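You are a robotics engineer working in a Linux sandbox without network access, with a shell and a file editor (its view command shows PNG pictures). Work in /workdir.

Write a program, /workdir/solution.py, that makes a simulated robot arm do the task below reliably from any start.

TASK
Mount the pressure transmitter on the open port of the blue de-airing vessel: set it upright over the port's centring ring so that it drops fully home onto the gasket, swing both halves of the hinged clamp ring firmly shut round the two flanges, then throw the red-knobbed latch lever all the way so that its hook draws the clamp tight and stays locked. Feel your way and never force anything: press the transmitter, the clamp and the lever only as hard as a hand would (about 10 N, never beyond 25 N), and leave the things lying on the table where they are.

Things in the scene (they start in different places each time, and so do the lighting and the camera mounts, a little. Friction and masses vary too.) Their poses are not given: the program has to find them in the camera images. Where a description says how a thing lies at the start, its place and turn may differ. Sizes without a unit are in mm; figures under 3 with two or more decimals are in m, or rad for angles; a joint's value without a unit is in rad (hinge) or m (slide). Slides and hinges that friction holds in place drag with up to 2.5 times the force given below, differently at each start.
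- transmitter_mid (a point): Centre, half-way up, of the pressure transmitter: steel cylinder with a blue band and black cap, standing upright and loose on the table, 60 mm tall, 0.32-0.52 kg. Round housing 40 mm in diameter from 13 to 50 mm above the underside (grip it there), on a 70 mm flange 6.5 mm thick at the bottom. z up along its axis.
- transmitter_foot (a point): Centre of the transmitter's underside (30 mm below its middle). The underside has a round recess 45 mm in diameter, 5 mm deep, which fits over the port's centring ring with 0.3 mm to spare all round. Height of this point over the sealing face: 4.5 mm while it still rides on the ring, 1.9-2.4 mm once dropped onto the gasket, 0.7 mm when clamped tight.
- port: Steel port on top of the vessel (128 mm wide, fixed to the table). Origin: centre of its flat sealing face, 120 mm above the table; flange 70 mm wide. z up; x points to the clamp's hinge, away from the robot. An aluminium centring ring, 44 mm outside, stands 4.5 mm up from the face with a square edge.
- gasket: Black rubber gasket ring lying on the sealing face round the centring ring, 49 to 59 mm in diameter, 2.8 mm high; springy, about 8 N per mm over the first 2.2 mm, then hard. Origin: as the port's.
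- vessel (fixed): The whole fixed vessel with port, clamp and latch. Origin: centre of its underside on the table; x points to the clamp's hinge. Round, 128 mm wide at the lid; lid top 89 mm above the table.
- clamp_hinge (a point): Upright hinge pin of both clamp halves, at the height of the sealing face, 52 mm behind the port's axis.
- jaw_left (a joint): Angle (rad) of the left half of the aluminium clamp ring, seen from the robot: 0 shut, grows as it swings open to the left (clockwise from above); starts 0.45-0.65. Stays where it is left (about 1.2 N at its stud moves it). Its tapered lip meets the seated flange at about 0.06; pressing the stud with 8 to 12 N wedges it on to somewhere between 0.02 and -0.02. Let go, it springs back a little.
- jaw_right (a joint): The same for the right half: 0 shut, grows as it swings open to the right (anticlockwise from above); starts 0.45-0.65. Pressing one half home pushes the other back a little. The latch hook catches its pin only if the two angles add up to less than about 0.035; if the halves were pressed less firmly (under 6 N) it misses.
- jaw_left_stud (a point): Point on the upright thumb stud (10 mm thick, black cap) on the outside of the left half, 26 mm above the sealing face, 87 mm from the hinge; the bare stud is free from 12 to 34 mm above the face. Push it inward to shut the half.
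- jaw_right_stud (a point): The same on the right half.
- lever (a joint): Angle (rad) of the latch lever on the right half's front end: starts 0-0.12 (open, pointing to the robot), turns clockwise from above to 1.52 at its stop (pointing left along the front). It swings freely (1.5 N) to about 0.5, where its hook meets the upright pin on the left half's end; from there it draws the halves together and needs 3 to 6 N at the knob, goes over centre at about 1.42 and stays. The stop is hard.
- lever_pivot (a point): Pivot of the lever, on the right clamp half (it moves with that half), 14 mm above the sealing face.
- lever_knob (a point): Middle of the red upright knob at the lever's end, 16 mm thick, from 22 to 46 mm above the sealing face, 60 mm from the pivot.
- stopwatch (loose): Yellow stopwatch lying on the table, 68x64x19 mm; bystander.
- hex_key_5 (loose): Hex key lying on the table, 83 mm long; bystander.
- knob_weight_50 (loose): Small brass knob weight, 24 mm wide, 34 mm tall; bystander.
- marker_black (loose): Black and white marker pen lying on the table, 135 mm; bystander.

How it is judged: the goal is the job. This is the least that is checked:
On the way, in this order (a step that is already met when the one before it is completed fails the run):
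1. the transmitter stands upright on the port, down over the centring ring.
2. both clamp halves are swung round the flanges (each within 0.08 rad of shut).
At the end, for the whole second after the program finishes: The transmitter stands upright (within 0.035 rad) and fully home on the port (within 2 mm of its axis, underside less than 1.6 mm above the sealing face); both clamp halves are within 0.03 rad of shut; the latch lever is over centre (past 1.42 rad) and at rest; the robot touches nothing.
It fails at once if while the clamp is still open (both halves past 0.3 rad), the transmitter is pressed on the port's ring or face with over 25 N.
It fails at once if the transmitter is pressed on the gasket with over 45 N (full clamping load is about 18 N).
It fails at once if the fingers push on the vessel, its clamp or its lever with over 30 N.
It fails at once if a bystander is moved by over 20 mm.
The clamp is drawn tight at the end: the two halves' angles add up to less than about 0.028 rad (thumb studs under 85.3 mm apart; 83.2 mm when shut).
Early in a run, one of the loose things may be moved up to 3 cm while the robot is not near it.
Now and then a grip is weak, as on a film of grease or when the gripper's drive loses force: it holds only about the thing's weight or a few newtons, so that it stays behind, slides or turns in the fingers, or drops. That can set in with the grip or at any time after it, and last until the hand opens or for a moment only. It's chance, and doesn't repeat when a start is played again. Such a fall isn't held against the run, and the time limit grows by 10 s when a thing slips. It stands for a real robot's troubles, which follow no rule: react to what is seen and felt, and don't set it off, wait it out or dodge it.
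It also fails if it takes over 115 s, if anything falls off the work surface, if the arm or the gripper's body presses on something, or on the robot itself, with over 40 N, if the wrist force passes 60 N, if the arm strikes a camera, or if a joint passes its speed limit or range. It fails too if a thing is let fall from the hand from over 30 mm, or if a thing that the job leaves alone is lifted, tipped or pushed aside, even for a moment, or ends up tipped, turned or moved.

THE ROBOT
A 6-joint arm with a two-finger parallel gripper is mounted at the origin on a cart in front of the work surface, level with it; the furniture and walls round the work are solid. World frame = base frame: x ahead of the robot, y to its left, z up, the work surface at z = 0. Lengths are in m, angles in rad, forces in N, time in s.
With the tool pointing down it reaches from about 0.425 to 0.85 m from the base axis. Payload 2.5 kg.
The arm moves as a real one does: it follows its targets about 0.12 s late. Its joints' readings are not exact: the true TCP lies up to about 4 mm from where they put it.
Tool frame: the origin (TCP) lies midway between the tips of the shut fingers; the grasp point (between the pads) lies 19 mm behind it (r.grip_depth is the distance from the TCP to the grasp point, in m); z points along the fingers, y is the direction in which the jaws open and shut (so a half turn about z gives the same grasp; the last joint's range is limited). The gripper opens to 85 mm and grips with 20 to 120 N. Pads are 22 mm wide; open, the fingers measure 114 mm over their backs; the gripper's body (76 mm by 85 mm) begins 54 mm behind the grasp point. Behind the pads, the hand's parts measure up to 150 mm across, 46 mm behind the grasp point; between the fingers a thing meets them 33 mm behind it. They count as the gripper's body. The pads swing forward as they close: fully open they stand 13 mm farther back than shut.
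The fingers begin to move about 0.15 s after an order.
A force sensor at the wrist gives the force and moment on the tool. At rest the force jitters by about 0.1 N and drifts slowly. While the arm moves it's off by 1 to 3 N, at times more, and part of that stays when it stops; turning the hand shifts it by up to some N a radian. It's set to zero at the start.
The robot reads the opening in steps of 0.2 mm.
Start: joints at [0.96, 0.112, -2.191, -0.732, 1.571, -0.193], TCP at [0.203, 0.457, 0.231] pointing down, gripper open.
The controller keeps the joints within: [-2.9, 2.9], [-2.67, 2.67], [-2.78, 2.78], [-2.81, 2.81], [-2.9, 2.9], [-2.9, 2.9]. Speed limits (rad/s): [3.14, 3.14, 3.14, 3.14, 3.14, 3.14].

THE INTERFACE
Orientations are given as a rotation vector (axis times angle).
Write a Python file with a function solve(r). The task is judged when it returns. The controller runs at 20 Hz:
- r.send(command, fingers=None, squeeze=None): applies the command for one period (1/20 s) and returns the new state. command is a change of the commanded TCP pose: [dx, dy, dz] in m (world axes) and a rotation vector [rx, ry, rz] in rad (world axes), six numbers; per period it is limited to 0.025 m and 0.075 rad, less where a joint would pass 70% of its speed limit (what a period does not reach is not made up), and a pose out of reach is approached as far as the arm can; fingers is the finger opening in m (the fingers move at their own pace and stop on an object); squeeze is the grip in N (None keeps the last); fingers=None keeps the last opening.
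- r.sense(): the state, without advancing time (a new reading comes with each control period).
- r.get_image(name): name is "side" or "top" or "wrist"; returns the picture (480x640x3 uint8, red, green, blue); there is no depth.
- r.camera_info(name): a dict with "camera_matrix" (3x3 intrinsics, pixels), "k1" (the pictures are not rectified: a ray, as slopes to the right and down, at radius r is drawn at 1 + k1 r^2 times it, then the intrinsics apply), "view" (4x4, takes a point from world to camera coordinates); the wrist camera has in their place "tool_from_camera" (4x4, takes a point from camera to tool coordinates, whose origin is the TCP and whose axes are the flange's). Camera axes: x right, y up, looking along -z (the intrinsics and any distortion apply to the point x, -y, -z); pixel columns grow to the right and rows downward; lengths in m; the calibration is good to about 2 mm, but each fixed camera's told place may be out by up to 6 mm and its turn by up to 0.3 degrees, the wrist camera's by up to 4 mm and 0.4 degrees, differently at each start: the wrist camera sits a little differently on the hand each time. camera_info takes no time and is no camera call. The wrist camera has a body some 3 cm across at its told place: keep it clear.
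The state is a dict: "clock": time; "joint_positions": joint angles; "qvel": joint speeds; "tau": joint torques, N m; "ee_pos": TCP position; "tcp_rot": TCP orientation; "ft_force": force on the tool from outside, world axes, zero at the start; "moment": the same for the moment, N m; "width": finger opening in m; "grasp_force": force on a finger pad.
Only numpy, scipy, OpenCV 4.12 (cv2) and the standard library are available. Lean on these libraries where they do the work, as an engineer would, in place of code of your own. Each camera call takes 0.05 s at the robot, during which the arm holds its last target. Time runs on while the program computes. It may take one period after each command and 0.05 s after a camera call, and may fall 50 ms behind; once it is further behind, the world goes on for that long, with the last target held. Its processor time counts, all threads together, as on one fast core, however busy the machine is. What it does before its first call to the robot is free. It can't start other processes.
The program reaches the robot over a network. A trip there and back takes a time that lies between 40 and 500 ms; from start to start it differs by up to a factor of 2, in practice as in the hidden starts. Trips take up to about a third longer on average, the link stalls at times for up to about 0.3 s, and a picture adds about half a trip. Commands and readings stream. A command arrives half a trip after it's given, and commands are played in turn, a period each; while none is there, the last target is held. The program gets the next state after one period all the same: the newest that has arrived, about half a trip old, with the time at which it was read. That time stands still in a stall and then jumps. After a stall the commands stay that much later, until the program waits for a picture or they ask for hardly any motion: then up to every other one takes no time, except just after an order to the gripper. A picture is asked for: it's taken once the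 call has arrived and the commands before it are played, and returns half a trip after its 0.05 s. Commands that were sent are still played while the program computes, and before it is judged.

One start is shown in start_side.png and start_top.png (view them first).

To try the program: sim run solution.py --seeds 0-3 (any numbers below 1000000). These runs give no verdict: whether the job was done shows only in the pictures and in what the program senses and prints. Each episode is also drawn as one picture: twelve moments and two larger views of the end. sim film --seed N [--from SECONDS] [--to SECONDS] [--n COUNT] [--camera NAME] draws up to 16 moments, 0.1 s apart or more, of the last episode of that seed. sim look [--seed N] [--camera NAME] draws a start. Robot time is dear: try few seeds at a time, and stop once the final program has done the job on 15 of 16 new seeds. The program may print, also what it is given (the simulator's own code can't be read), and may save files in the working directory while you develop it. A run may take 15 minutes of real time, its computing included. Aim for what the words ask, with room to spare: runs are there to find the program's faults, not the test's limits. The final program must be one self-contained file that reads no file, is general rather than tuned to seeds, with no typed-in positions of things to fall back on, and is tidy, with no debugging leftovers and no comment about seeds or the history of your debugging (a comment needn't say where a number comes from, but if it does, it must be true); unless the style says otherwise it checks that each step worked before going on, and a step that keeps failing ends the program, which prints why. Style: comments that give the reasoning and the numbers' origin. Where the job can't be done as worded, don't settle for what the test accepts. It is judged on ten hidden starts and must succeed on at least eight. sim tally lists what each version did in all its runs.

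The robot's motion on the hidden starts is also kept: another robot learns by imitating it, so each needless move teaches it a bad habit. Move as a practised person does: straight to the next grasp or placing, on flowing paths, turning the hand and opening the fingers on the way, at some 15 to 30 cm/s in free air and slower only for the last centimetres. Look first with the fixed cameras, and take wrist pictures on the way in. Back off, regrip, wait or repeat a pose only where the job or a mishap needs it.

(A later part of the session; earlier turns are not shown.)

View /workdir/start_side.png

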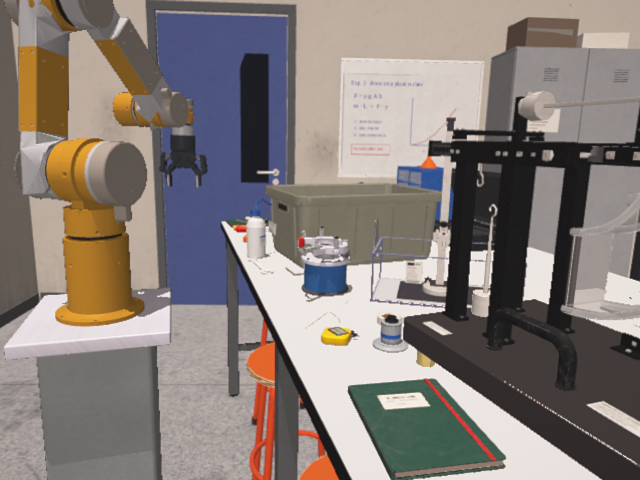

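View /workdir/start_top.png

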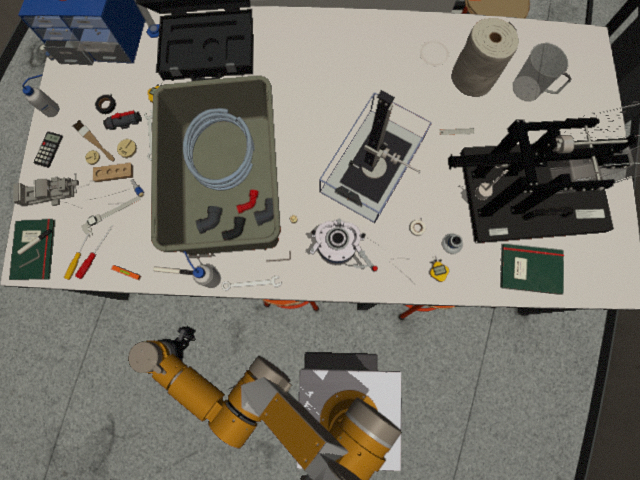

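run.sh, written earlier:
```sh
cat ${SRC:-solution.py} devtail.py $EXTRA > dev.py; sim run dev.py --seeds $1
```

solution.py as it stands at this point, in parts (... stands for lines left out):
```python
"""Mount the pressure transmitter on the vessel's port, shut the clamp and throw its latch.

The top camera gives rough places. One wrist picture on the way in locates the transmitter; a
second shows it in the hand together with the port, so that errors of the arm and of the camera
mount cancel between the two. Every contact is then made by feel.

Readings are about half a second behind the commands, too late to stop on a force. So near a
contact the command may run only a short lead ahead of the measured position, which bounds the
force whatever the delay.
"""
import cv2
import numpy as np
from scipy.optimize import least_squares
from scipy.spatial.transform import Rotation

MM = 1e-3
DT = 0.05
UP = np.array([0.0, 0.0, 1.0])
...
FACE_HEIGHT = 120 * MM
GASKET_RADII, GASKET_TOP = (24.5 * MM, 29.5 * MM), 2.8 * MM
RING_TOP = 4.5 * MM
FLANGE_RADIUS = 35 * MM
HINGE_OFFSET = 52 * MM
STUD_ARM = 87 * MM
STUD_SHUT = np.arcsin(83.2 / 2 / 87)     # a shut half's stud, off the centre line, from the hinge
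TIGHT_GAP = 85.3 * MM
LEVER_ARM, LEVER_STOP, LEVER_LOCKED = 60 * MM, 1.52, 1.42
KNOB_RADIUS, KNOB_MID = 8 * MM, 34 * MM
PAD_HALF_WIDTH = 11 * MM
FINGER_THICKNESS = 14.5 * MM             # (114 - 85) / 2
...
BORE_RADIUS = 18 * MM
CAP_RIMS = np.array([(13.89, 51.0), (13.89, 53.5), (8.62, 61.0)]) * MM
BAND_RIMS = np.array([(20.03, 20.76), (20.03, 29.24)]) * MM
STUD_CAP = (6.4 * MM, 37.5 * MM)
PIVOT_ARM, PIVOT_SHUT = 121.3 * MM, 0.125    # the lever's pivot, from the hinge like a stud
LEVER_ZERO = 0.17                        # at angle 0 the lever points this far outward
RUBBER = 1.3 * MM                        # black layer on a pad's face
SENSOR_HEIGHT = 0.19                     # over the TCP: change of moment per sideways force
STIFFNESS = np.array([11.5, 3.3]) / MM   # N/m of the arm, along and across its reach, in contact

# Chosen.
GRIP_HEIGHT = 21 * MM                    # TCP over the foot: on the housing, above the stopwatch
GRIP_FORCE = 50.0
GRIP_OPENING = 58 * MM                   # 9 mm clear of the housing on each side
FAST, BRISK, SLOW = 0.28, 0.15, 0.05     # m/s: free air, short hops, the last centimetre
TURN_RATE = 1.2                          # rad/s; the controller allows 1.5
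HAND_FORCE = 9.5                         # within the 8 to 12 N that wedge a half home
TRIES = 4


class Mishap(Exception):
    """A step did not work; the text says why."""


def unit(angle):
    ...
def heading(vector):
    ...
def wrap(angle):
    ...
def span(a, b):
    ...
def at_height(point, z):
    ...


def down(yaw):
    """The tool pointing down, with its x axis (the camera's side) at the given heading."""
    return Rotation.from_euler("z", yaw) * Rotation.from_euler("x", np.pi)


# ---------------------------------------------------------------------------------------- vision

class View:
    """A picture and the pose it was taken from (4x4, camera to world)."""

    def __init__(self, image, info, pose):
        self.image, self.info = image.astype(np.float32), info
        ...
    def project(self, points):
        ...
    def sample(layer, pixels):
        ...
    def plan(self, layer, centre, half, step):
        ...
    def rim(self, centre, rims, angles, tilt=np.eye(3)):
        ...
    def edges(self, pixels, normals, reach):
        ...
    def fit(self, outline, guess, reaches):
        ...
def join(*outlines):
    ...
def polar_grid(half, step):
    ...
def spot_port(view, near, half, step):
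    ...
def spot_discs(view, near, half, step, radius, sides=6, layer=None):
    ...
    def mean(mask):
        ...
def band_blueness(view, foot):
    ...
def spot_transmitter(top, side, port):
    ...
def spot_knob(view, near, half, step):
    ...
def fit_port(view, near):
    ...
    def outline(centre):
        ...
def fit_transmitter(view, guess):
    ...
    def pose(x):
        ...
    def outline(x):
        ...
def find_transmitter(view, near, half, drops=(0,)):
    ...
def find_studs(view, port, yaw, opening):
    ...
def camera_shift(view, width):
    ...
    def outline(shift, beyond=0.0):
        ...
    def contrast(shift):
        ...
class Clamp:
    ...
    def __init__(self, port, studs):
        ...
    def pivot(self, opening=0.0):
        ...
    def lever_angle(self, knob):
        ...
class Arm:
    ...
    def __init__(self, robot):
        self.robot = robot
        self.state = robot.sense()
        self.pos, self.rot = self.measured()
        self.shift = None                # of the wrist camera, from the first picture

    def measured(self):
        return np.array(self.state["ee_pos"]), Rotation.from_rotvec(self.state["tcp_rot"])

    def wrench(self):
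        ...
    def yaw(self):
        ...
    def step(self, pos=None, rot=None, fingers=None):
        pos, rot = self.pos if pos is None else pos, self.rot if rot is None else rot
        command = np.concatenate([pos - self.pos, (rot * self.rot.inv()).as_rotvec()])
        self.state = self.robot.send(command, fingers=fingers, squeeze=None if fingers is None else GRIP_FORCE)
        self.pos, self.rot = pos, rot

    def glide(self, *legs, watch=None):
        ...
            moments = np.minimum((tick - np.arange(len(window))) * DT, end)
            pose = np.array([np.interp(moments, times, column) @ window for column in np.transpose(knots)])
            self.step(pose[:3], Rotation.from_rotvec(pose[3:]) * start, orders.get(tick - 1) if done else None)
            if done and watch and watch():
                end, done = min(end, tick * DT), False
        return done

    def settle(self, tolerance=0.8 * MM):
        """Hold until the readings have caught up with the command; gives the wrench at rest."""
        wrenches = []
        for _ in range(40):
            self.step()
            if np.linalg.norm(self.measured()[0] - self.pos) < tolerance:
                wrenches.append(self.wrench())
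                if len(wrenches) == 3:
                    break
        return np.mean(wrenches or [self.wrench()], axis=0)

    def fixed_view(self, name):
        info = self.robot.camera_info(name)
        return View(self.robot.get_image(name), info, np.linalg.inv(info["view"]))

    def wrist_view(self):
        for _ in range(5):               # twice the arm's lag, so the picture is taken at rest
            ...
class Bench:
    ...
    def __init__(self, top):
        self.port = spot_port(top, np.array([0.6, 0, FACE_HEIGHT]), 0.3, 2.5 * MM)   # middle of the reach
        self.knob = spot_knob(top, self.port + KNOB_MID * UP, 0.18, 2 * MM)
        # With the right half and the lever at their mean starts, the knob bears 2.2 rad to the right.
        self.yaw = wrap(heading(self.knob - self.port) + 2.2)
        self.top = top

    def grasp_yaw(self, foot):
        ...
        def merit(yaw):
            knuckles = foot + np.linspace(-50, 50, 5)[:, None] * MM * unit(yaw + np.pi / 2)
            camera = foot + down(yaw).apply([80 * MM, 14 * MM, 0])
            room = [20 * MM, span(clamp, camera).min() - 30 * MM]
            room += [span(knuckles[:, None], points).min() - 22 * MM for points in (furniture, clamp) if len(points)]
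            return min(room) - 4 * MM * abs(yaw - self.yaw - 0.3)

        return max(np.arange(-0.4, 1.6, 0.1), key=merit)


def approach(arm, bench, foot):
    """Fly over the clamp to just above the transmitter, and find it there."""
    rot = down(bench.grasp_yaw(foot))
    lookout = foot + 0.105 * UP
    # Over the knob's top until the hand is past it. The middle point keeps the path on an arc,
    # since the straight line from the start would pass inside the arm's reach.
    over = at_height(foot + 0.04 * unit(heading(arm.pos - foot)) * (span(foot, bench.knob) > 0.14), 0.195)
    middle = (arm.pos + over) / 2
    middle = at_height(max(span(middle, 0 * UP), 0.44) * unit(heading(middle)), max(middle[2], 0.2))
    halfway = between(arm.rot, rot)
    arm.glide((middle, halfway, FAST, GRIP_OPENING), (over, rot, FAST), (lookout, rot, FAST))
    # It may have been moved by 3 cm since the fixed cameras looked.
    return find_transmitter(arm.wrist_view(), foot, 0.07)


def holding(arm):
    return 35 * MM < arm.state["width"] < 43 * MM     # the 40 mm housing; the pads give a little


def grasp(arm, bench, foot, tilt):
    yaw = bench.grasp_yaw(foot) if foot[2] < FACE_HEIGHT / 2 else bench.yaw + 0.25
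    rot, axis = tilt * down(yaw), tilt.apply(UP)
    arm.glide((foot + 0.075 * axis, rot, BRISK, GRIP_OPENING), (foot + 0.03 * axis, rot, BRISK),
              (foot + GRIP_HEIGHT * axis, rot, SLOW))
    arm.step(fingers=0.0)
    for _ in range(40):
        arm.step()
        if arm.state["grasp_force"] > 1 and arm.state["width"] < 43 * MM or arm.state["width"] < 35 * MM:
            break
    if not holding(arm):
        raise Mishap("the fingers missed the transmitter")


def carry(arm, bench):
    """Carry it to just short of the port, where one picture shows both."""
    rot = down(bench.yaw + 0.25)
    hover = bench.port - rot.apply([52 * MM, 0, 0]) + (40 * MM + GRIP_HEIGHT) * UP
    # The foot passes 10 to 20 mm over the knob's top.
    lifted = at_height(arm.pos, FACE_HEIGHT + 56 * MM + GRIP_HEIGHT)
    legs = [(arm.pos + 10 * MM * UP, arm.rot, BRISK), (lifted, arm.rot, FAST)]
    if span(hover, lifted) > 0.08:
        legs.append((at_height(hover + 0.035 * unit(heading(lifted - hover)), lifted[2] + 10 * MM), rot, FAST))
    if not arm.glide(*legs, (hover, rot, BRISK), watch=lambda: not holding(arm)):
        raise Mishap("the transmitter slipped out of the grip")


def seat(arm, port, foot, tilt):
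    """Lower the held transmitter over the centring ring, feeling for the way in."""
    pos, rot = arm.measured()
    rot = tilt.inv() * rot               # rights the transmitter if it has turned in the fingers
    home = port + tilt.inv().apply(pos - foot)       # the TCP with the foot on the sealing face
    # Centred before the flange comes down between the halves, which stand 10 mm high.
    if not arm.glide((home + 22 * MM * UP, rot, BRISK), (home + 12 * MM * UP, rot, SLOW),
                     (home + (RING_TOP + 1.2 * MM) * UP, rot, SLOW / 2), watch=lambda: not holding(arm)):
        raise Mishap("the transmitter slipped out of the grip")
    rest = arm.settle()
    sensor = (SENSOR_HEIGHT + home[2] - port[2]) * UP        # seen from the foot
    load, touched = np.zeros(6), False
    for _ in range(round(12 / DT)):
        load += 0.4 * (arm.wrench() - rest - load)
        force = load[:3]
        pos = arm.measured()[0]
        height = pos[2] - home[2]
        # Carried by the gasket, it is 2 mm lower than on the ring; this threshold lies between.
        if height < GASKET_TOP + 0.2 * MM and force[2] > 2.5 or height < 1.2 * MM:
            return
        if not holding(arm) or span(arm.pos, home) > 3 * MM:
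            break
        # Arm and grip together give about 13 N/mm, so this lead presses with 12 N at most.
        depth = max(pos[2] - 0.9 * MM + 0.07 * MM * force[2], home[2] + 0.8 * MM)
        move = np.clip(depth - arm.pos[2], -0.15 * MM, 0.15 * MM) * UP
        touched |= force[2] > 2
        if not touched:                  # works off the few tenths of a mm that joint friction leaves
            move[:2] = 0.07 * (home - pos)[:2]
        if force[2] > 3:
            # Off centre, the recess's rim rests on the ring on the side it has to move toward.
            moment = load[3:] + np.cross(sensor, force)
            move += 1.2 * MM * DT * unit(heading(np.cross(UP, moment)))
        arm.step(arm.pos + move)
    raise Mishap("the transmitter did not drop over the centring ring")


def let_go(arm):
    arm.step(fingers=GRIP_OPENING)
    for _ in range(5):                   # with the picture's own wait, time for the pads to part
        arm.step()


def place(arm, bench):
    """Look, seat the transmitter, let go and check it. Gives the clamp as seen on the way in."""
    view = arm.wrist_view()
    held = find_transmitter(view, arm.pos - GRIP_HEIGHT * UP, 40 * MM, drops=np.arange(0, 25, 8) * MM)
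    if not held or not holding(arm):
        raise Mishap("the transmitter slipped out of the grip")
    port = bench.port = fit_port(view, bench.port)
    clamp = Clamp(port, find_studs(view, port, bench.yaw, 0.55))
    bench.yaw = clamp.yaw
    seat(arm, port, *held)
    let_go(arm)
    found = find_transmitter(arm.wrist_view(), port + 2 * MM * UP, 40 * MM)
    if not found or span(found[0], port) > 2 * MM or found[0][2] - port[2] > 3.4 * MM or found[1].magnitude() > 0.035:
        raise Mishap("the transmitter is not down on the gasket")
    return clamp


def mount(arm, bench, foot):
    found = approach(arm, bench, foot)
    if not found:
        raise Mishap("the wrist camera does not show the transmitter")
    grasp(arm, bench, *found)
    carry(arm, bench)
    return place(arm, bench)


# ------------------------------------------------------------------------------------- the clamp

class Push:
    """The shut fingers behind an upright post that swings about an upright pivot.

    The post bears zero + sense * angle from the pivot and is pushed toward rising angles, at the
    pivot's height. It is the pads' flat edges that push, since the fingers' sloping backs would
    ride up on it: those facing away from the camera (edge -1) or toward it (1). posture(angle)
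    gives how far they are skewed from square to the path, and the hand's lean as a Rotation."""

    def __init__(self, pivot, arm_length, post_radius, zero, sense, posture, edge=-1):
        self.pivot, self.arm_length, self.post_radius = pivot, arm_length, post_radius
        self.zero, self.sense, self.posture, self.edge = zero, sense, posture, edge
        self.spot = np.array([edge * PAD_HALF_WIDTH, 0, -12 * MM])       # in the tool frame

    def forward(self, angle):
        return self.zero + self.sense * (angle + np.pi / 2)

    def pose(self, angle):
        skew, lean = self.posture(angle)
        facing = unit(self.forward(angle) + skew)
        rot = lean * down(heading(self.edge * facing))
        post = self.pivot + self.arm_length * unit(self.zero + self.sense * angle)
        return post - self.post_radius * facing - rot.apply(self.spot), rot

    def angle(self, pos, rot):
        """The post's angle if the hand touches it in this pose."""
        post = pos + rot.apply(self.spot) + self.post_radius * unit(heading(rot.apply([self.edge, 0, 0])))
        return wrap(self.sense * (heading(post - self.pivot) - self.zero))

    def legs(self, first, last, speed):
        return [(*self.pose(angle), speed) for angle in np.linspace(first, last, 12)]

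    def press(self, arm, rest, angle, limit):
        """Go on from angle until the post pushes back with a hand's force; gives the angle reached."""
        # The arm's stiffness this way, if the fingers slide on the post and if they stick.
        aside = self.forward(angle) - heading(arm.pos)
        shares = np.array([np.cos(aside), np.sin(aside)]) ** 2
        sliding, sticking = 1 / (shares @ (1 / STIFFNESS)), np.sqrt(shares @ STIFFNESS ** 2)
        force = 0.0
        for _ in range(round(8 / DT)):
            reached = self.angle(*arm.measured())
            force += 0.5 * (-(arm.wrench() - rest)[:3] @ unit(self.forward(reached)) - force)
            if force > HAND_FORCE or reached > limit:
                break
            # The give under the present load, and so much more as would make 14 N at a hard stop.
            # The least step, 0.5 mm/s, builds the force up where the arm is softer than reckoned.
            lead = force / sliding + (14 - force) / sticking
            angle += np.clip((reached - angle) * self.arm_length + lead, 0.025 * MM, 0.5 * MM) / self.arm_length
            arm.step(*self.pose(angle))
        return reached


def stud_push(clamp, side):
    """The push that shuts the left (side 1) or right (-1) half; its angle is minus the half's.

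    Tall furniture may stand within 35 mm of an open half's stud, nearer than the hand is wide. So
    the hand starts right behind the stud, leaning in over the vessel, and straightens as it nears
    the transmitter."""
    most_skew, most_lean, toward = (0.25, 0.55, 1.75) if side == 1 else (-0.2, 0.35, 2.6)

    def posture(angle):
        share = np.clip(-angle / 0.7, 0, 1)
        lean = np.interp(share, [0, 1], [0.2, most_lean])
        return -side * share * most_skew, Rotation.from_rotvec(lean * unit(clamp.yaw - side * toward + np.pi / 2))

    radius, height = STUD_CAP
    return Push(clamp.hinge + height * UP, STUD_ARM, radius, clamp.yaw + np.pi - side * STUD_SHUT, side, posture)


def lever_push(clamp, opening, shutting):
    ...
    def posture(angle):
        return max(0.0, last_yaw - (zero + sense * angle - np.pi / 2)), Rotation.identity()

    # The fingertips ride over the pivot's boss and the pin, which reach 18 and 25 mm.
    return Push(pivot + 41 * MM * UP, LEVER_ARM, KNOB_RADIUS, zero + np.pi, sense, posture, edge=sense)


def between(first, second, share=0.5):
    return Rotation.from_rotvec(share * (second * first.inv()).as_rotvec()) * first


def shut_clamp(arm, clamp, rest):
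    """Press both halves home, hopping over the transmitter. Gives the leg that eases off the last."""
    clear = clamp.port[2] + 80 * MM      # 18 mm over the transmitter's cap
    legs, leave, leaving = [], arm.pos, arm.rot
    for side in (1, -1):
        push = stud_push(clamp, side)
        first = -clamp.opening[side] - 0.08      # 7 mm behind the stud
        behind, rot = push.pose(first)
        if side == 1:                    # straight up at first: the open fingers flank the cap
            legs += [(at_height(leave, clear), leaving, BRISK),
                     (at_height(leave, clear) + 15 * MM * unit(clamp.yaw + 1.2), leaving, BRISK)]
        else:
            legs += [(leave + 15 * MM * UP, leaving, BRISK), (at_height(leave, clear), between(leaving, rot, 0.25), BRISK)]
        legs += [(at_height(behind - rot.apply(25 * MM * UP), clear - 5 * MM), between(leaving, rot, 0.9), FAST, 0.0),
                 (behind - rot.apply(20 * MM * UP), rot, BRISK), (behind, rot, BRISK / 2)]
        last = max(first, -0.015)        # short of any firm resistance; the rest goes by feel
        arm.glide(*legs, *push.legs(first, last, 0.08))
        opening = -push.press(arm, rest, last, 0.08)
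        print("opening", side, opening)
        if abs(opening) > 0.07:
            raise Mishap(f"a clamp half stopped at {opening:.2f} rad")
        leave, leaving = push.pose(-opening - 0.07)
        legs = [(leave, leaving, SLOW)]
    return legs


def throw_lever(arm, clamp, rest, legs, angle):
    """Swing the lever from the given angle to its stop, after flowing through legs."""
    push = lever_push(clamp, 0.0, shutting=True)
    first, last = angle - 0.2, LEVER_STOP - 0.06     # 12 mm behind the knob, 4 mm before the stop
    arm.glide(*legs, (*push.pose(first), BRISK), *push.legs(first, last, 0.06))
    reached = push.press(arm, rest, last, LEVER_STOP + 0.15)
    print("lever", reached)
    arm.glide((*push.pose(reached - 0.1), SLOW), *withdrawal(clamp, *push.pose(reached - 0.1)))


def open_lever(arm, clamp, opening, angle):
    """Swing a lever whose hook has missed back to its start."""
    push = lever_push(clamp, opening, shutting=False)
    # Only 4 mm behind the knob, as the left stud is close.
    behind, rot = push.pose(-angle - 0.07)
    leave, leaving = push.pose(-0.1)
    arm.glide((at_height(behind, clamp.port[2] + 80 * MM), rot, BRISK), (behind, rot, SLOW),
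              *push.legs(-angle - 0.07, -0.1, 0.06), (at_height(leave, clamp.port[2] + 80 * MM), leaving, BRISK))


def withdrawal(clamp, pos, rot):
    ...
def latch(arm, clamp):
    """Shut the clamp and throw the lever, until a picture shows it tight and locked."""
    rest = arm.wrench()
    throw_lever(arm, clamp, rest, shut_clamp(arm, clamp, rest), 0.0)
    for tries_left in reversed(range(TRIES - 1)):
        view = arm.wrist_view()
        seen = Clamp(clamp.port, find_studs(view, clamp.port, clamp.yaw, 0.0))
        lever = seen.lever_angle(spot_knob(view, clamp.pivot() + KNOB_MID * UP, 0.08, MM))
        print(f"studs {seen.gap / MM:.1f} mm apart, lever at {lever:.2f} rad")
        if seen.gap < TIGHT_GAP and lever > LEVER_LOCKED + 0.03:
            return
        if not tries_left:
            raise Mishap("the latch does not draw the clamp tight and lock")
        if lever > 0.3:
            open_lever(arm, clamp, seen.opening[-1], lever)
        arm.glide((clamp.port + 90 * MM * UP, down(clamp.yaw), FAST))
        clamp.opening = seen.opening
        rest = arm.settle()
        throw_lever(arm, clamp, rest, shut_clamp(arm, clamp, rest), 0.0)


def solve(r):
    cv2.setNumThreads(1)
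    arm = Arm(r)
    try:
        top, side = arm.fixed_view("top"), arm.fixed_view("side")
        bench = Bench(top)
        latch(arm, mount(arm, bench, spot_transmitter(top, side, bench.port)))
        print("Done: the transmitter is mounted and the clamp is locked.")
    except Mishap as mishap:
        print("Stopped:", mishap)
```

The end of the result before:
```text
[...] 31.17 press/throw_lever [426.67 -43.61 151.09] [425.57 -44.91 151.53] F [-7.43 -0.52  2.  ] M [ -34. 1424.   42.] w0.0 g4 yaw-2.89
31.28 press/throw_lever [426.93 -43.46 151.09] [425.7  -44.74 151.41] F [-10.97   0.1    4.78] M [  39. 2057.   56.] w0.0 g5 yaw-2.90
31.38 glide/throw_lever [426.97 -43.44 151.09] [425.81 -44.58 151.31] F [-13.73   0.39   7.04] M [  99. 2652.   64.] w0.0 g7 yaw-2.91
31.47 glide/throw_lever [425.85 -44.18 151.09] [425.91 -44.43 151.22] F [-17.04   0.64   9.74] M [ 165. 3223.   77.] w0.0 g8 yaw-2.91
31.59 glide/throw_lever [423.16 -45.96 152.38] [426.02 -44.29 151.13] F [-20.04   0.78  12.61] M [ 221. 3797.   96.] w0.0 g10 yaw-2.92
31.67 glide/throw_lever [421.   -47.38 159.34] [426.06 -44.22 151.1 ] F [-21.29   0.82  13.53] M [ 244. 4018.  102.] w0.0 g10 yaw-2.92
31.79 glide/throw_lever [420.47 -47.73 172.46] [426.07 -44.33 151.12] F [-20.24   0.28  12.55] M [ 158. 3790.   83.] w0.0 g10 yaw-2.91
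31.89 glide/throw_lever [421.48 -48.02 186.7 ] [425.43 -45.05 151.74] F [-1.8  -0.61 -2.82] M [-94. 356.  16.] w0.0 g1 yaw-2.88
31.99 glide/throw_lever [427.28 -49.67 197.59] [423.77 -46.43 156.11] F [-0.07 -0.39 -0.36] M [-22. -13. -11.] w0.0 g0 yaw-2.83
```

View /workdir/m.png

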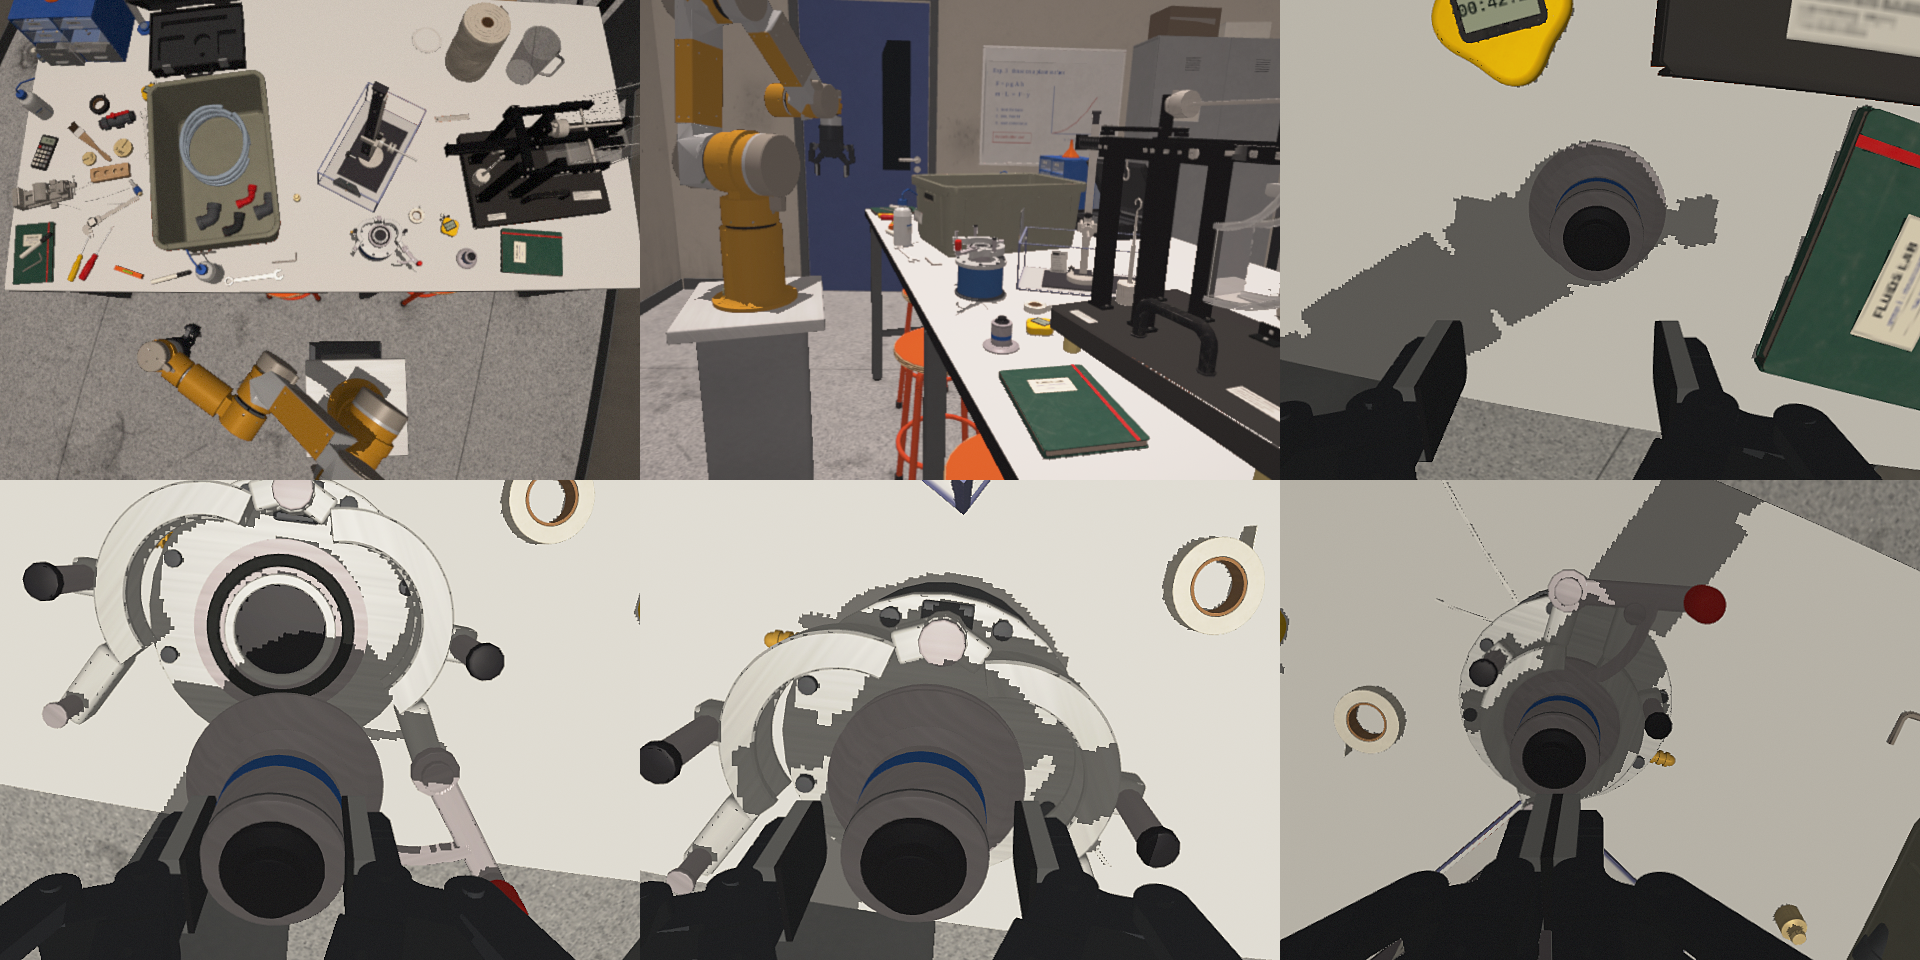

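```bash
cd /workdir; python3 - <<'E'
s=open('solution.py').read()
def rep(a,b,new):
    global s
    i=s.index(a); j=s.index(b,i); s=s[:i]+new+s[j:]
rep("Readings are about half",'"""\nimport','''Readings come about half a second after the commands that cause them, too late to stop on a force
at speed. So the hand goes by sight to just short of each contact, and from there only so fast
that the commands still on their way cannot press harder than a hand would.
''')
rep("STIFFNESS = ","\n\n# Chosen","# N/m of arm and grip in contact: along the arm's reach, across it, and upright.\nSTIFFNESS = np.array([20.0, 3.5, 15.0]) / MM")
s=s.replace("import cv2\n","from collections import deque\n\nimport cv2\n",1)
s=s.replace("from the first picture\n","""from the first picture
        self.sent = deque(maxlen=30)     # the last commanded positions, newest first
        self.lags = deque([10], maxlen=15)
        self.fresh = True                # false while the link stalls
""")
rep("        self.state = self.robot.send(command","    def glide",'''        before, clock = self.measured()[0], self.state["clock"]
        self.state = self.robot.send(command, fingers=fingers, squeeze=None if fingers is None else GRIP_FORCE)
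        self.pos, self.rot, self.fresh = pos, rot, self.state["clock"] > clock
        self.sent.appendleft(pos)
        # At speed, the reading tells which of the past commands it answers.
        now = self.measured()[0]
        if np.linalg.norm(now - before) > 2 * MM:
            self.lags.append(1 + np.linalg.norm(np.array(self.sent) - now, axis=1).argmin())

    def lag(self):
        """Periods from a command to the reading that shows it carried out."""
        return max(round(np.median(self.lags)), 5)

    def feel_step(self, spare_force, stiffness):
        """The step per period that, kept up for one lag against a hard stop, adds spare_force."""
        return spare_force / stiffness / self.lag() if self.fresh else 0.0

''')
rep("    def settle(","    def fixed_view",'''    def settle(self):
        """Hold until the readings have caught up with the command; gives the wrench at rest."""
        wrenches = []
        while len(wrenches) < self.lag() + 2:
            self.step()
            if self.fresh:
                wrenches.append(self.wrench())
        return np.mean(wrenches[-3:], axis=0)

''')
rep("def approach(","# ------------------------------------------------------------------------------------- the clamp",'''def approach(arm, bench, foot):
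    """Fly over the clamp to just above the transmitter, and find it there."""
    rot = down(bench.grasp_yaw(foot))
    # Over the knob's top until the hand is past it. The middle point keeps the path on an arc,
    # since the straight line from the start would pass inside the arm's reach.
    over = at_height(foot + 0.04 * unit(heading(arm.pos - foot)) * (span(foot, bench.knob) > 0.14), TRAVEL_HEIGHT)
    middle = (arm.pos + over) / 2
    middle = at_height(max(span(middle, 0 * UP), 0.44) * unit(heading(middle)), middle[2])
    arm.glide((middle, between(arm.rot, rot), FAST, GRIP_OPENING), (over, rot, FAST), (foot + 0.105 * UP, rot, FAST))
    # It may have been moved by 3 cm since the fixed cameras looked.
    return find_transmitter(arm.wrist_view(), foot, 0.07)


def holding(arm):
    return 35 * MM < arm.state["width"] < 43 * MM     # the 40 mm housing; the pads give a little


def grasp(arm, bench, foot, tilt):
    on_table = foot[2] < FACE_HEIGHT / 2
    rot, axis = tilt * down(bench.grasp_yaw(foot) if on_table else bench.yaw + PLACING_TURN), tilt.apply(UP)
    legs = [(foot + 0.075 * axis, rot, BRISK)] if span(arm.pos, foot) > 8 * MM or arm.pos[2] > foot[2] + 0.075 else []
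    if arm.pos[2] > foot[2] + 0.15:      # after a search from above the clamp
        legs.insert(0, (at_height(foot, arm.pos[2]), rot, FAST))
    arm.glide(*legs, (foot + 0.03 * axis, rot, BRISK), (foot + GRIP_HEIGHT * axis, rot, SLOW))
    arm.step(fingers=0.0)
    for _ in range(40):
        arm.step()
        if arm.state["width"] < 41 * MM:
            break
    if not holding(arm):
        raise Mishap("the fingers missed the transmitter")


def carry(arm, bench):
    """Carry it to just short of the port, where one picture shows both."""
    rot = down(bench.yaw + PLACING_TURN)
    hover = bench.port - rot.apply([52 * MM, 0, 0]) + (40 * MM + GRIP_HEIGHT) * UP
    lifted = at_height(arm.pos, TRAVEL_HEIGHT)
    legs = [(arm.pos + 10 * MM * UP, arm.rot, BRISK), (lifted, arm.rot, FAST)]
    if span(hover, lifted) > 0.08:
        legs.append((at_height(hover + 0.035 * unit(heading(lifted - hover)), lifted[2] + 10 * MM), rot, FAST))
    if not arm.glide(*legs, (hover, rot, BRISK), watch=lambda: not holding(arm)):
        raise Mishap("the transmitter slipped out of the grip")


def seat(arm, port, foot, tilt):
    """Lower the held transmitter over the centring ring, feeling for the way in."""
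    pos, rot = arm.measured()
    rot = tilt.inv() * rot               # rights the transmitter if it has turned in the fingers
    home = port + tilt.inv().apply(pos - foot)       # the TCP with the foot on the sealing face
    # Centred before the flange comes down between the halves, which stand 10 mm high.
    if not arm.glide((home + 22 * MM * UP, rot, BRISK), (home + 12 * MM * UP, rot, SLOW),
                     (home + (RING_TOP + 0.7 * MM) * UP, rot, SLOW / 2), watch=lambda: not holding(arm)):
        raise Mishap("the transmitter slipped out of the grip")
    rest = arm.settle()
    # Joint friction leaves the arm up to 0.8 mm short of its command.
    arm.step(arm.pos + np.clip(at_height(home - arm.measured()[0], 0), -MM, MM))
    sensor = (SENSOR_HEIGHT + home[2] - port[2]) * UP        # seen from the foot
    load = np.zeros(6)
    for _ in range(round(12 / DT)):
        load += 0.5 * (arm.wrench() - rest - load)
        force, pos = load[:3], arm.measured()[0]
        height = pos[2] - home[2]
        # Pressed on the ring it stands above 4 mm; on the gasket below 2.8.
        if height < 3.2 * MM and force[2] > 2 or height < 2 * MM:
            return
        if not holding(arm) or span(pos, home) > 2.5 * MM or span(arm.pos, home) > 5 * MM:
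            return                       # the picture after letting go tells how it stands
        move = -arm.feel_step(7 - force[2], STIFFNESS[2]) * UP
        if force[2] > 3 and arm.fresh:
            # Off centre, the recess's rim rests on the ring on the side it has to move toward.
            moment = load[3:] + np.cross(sensor, force)
            move += 0.6 * MM / arm.lag() * unit(heading(np.cross(UP, moment)))
        arm.step(arm.pos + move)


def let_go(arm):
    arm.step(fingers=GRIP_OPENING)
    for _ in range(4):                   # with a picture's own wait, time for the pads to part
        arm.step()


def place(arm, bench):
    """Look, seat the transmitter and let go. Gives how it stands then, if it is to be seen."""
    view = arm.wrist_view()
    held = find_transmitter(view, arm.pos - GRIP_HEIGHT * UP, 40 * MM, drops=np.arange(0, 25, 8) * MM)
    if not held or not holding(arm):
        raise Mishap("the transmitter has slipped in the grip")
    bench.port = fit_port(view, bench.port)
    bench.clamp = Clamp(bench.port, find_studs(view, bench.port, bench.yaw, 0.55))
    bench.yaw = bench.clamp.yaw
    seat(arm, bench.port, *held)
    let_go(arm)
    return find_transmitter(arm.wrist_view(), bench.port + 2 * MM * UP, 40 * MM)


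def is_seated(bench, foot, tilt):
    """On the gasket its foot is 1.9 to 2.4 mm over the face; on the ring 4.5 mm, or it is askew."""
    return (bench.clamp is not None and span(foot, bench.port) < 2 * MM
            and foot[2] - bench.port[2] < 3.4 * MM and tilt.magnitude() < 0.035)


def set_down(arm, spot):
    """Put a badly held transmitter back on the table where it stood."""
    rot, lowest = arm.rot, GRIP_HEIGHT + 38 * MM     # the lowest it can hang is by its cap's top
    height = TRAVEL_HEIGHT + 20 * MM if span(arm.pos, spot) > 0.03 else max(arm.pos[2], lowest)
    arm.glide((at_height(arm.pos, height), rot, BRISK), (at_height(spot, height), rot, BRISK),
              (at_height(spot, lowest + 4 * MM), rot, BRISK))
    rest = arm.settle()
    while arm.pos[2] > GRIP_HEIGHT - 4 * MM and arm.state["width"] > 10 * MM and (arm.wrench() - rest)[2] < 2.5:
        arm.step(arm.pos - arm.feel_step(25, STIFFNESS[2]) * UP)


def search(arm, bench, near):
    """Find a lost transmitter: from above where it was lost, then with the fixed cameras."""
    rot = down(bench.yaw + PLACING_TURN)
    # The fingers hide the picture's lower third, so the hand stands 40 mm back.
    lookout = at_height(near - rot.apply([40 * MM, 0, 0]), TRAVEL_HEIGHT + 10 * MM)
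    arm.glide((at_height(arm.pos, lookout[2]), arm.rot, FAST, GRIP_OPENING), (lookout, rot, FAST))
    view = arm.wrist_view()
    for place, half in ((at_height(near, 0), 0.13), (bench.port + 10 * MM * UP, 0.09)):
        found = find_transmitter(view, place, half)
        if found:
            return found
    # The arm swings aside to its left, out of the top camera's way.
    arm.glide((0.45 * unit(0.75) + 0.24 * UP, rot, FAST))
    top, side = arm.fixed_view("top"), arm.fixed_view("side")
    found = approach(arm, bench, spot_transmitter(top, side, bench.port))
    if not found:
        raise Mishap("the transmitter is not to be found standing; it may have toppled")
    return found


def mount(arm, bench, foot):
    """Bring the transmitter down on the gasket, taking it up afresh whenever it slips or misses."""
    found = approach(arm, bench, foot)
    spot = lost_at = foot
    for _ in range(TRIES):
        found = found or search(arm, bench, lost_at)
        if is_seated(bench, *found):
            return
        if found[0][2] < FACE_HEIGHT / 2:
            spot = found[0]
        try:
            grasp(arm, bench, *found)
            carry(arm, bench)
            found, lost_at = place(arm, bench), bench.port
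            if found and is_seated(bench, *found):
                return
            print("Trying again: the transmitter is not down on the gasket")
        except Mishap as mishap:
            print("Trying again:", mishap)
            found, lost_at = None, arm.measured()[0]
            arm.settle()
            if arm.state["width"] > 10 * MM:
                set_down(arm, spot)
                lost_at = spot
            let_go(arm)
    raise Mishap("the transmitter would not go on the port")


''')
s=s.replace("        self.top = top\n","        self.top = top\n        self.clamp = None                # known once the wrist camera has seen the port\n")
s=s.replace("abs(yaw - self.yaw - 0.3)","abs(yaw - self.yaw - PLACING_TURN)")
s=s.replace("FAST, BRISK, SLOW =","""TRAVEL_HEIGHT = FACE_HEIGHT + 56 * MM + GRIP_HEIGHT     # the foot passes 10 mm over the knob
PLACING_TURN = 0.25                      # hand to vessel: both studs stay in the picture
FAST, BRISK, SLOW =""")
s=s.replace("HAND_FORCE = 9.5                         # within the 8 to 12 N that wedge a half home\n","")
rep("    def press(self","def stud_push(",'''    def press(self, arm, rest, angle, limit, enough, most):
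        """Go on from angle until the post pushes back with enough force; gives the angle reached.

        A hard stop, met at any point, would be pressed with about most."""
        aside = self.forward(angle) - heading(arm.pos)
        stiffness = np.hypot(STIFFNESS[0] * np.cos(aside), STIFFNESS[1] * np.sin(aside))
        force = 0.0
        for _ in range(round(10 / DT)):
            reached = self.angle(*arm.measured())
            force += 0.6 * (-(arm.wrench() - rest)[:3] @ unit(self.forward(reached)) - force)
            if force > enough or reached > limit:
                break
            angle += arm.feel_step(most - max(force, 2), stiffness) / self.arm_length
            arm.step(*self.pose(angle))
        return reached


''')
s=s.replace("push.press(arm, rest, last, 0.08)","push.press(arm, rest, last, limit=0.1, enough=9.0, most=18.0)")
s=s.replace("if abs(opening) > 0.07:","if not -0.1 < opening < 0.05:")
s=s.replace("last = max(first, -0.015)        # short of any firm resistance","last = max(first, -0.005)        # at 4 to 6 N, short of any firm resistance")
rep("    first, last = angle - 0.2","def open_lever",'''    first, last = -0.2, LEVER_STOP - 0.02            # 12 mm behind the knob; 2 mm before the stop is felt
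    arm.glide(*legs, (*push.pose(first), BRISK), *push.legs(first, last, 0.06))
    reached = push.press(arm, rest, last, limit=LEVER_STOP + 0.1, enough=6.5, most=11.0)
    print("lever", reached, arm.lag())
    arm.step(*push.pose(reached - 0.02))             # off the stop at once
    arm.glide((*push.pose(reached - 0.1), SLOW), *withdrawal(clamp, *push.pose(reached - 0.1)))


''')
s=s.replace("def throw_lever(arm, clamp, rest, legs, angle):","def throw_lever(arm, clamp, rest, legs):").replace("from the given angle to its stop","to its stop").replace("shut_clamp(arm, clamp, rest), 0.0)","shut_clamp(arm, clamp, rest))")
s=s.replace("        latch(arm, mount(arm, bench, spot_transmitter(top, side, bench.port)))","        mount(arm, bench, spot_transmitter(top, side, bench.port))\n        latch(arm, bench.clamp)")
i=s.index("def between("); j=s.index("def shut_clamp"); fn=s[i:j]; s=s[:i]+s[j:]
s=s.replace("# ---------------------------------------------------------------------------------------- vision",fn.replace("0.5):\n",'0.5):\n    """The rotation so far on the way from first to second."""\n')+"# ---------------------------------------------------------------------------------------- vision")
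open('solution.py','w').write(s)
t=open('devtail.py').read()
t=t.replace("        k=_hl.md5","""        seg={}
        for n,p,st,f in R.log:
            k=next((x for x in n if x in('seat','let_go','grasp','carry','shut_clamp','throw_lever','open_lever','set_down')),'-'); k+='*'*(n[0]=='press'); seg.setdefault(k,[]).append(st)
        print(' '.join('%s %.1fs %.0fN|'%(k,len(v)/20,max(np.linalg.norm(x['ft_force']) for x in v)) for k,v in seg.items()))
        if 'seat' in seg: print('seat end F',seg['seat'][-1]['ft_force'],'qmax',np.abs([l[2]['joint_positions'] for l in R.log]).max(0))
        k=_hl.md5""")
open('devtail.py','w').write(t)
E
bash run.sh 2-5
```

```text
seed 2: ran (35.04 s, 0.43 s of it while the program computed)
  peaks (forces smoothed over 0.04 s; joint_speed as a share of its limit): {'wrist_N': 11.27, 'joint_speed': 0.42}
  printed:
    opening 1 -0.0058473567736467835
    opening -1 -0.025091885432706462
    lever 1.5367433558025603 11
    studs 84.2 mm apart, lever at 1.51 rad
    Done: the transmitter is mounted and the clamp is locked.
      5.0 0.05 camera_shift [ 3.27 -0.59  0.  ]
      5.1 0.10 find_transmitter [ 613.65 -299.16    1.59] [0. 0. 0.]
      9.4 0.12 find_transmitter [ 436.05 -100.33  158.11] [0. 0. 0.]
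      9.4 0.05 fit_port [ 481.05 -102.32  119.44]
     15.3 0.09 find_transmitter [ 481.44 -102.05  122.19] [0. 0. 0.]
    - 4.6s 5N| grasp 1.6s 16N| carry 2.1s 6N| seat 5.0s 4N| let_go 0.2s 3N| shut_clamp 5.3s 11N| shut_clamp* 4.7s 10N| throw_lever 4.5s 11N| throw_lever* 3.1s 7N|
    seat end F [ 2.45  0.07 -0.83] qmax [0.96 0.97 2.74 1.81 2.06 2.7 ]
    log bcd8e
seed 3: ran (34.68 s, 0.35 s of it while the program computed)
  peaks (forces smoothed over 0.04 s; joint_speed as a share of its limit): {'wrist_N': 10.74, 'joint_speed': 0.38}
  printed:
    opening 1 -0.02807089856040612
    opening -1 -0.040488878904724857
    lever 1.5394485749317868 8
    studs 83.8 mm apart, lever at 1.51 rad
    Done: the transmitter is mounted and the clamp is locked.
      5.0 0.06 camera_shift [ 0.04 -0.26  0.  ]
      5.1 0.12 find_transmitter [ 485.88 -387.55    2.05] [0. 0. 0.]
      9.6 0.17 find_transmitter [476.35 -91.25 159.42] [0. 0. 0.]
      9.6 0.09 fit_port [525.41 -79.64 121.99]
     15.7 0.08 find_transmitter [525.9  -79.71 124.22] [0. 0. 0.]
    - 4.8s 6N| grasp 1.6s 1N| carry 2.2s 8N| seat 5.0s 6N| let_go 0.2s 4N| shut_clamp 5.5s 11N| shut_clamp* 4.6s 10N| throw_lever 4.5s 11N| throw_lever* 2.4s 7N|
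    seat end F [ 2.35 -1.97 -2.31] qmax [0.96 0.89 2.6  1.64 2.09 2.56]
    log fd41c
seed 4: ran (36.64 s, 0.43 s of it while the program computed)
  peaks (forces smoothed over 0.04 s; joint_speed as a share of its limit): {'wrist_N': 12.48, 'joint_speed': 0.39}
  printed:
    opening 1 -0.011476987149915185
    opening -1 -0.0214572477111048
    lever 1.5486456797443795 10
    studs 84.1 mm apart, lever at 1.52 rad
    Done: the transmitter is mounted and the clamp is locked.
      5.2 0.07 camera_shift [-0.24 -0.18  0.  ]
      5.3 0.11 find_transmitter [ 531.05 -336.44   -1.46] [0. 0. 0.]
      9.9 0.10 find_transmitter [516.94 -27.93 156.39] [0. 0. 0.]
     10.0 0.06 fit_port [577.14 -30.65 116.92]
     16.0 0.08 find_transmitter [577.43 -30.9  119.56] [0. 0. 0.]
    - 4.6s 5N| grasp 1.7s 9N| carry 2.2s 8N| seat 5.0s 5N| let_go 0.2s 4N| shut_clamp 5.5s 12N| shut_clamp* 4.3s 12N| throw_lever 4.5s 10N| throw_lever* 4.0s 8N|
    seat end F [ 2.86 -2.31 -0.71] qmax [0.96 0.91 2.48 1.57 2.11 2.75]
    log 07538
seed 5: ran (32.38 s, 0.66 s of it while the program computed)
  peaks (forces smoothed over 0.04 s; joint_speed as a share of its limit): {'wrist_N': 11.12, 'joint_speed': 0.38}
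  printed:
    opening 1 -0.006300201468075084
    opening -1 -0.029967744201542246
    lever 1.52842434236831 7
    studs 83.9 mm apart, lever at 1.52 rad
    Done: the transmitter is mounted and the clamp is locked.
      5.0 0.07 camera_shift [-2.39 -1.04  0.  ]
      5.1 0.13 find_transmitter [ 389.81 -365.93   -1.4 ] [0. 0. 0.]
      9.7 0.17 find_transmitter [449.22 -35.47 158.99] [0. 0. 0.]
      9.7 0.07 fit_port [502.   -25.76 118.5 ]
     15.3 0.10 find_transmitter [502.04 -25.67 120.86] [0. 0. 0.]
    - 4.8s 4N| grasp 1.6s 6N| carry 2.4s 7N| seat 4.7s 4N| let_go 0.2s 1N| shut_clamp 5.3s 11N| shut_clamp* 3.5s 10N| throw_lever 4.5s 11N| throw_lever* 1.8s 7N|
    seat end F [ 0.95 -0.07 -1.18] qmax [0.96 0.83 2.71 1.79 2.04 2.7 ]
    log 8ac80
seed 2 drawn, picture: /workdir/pics/film_15_2.png
seed 3 drawn, picture: /workdir/pics/film_15_3.png
seed 4 drawn, picture: /workdir/pics/film_15_4.png
seed 5 drawn, picture: /workdir/pics/film_15_5.png
4 run
```

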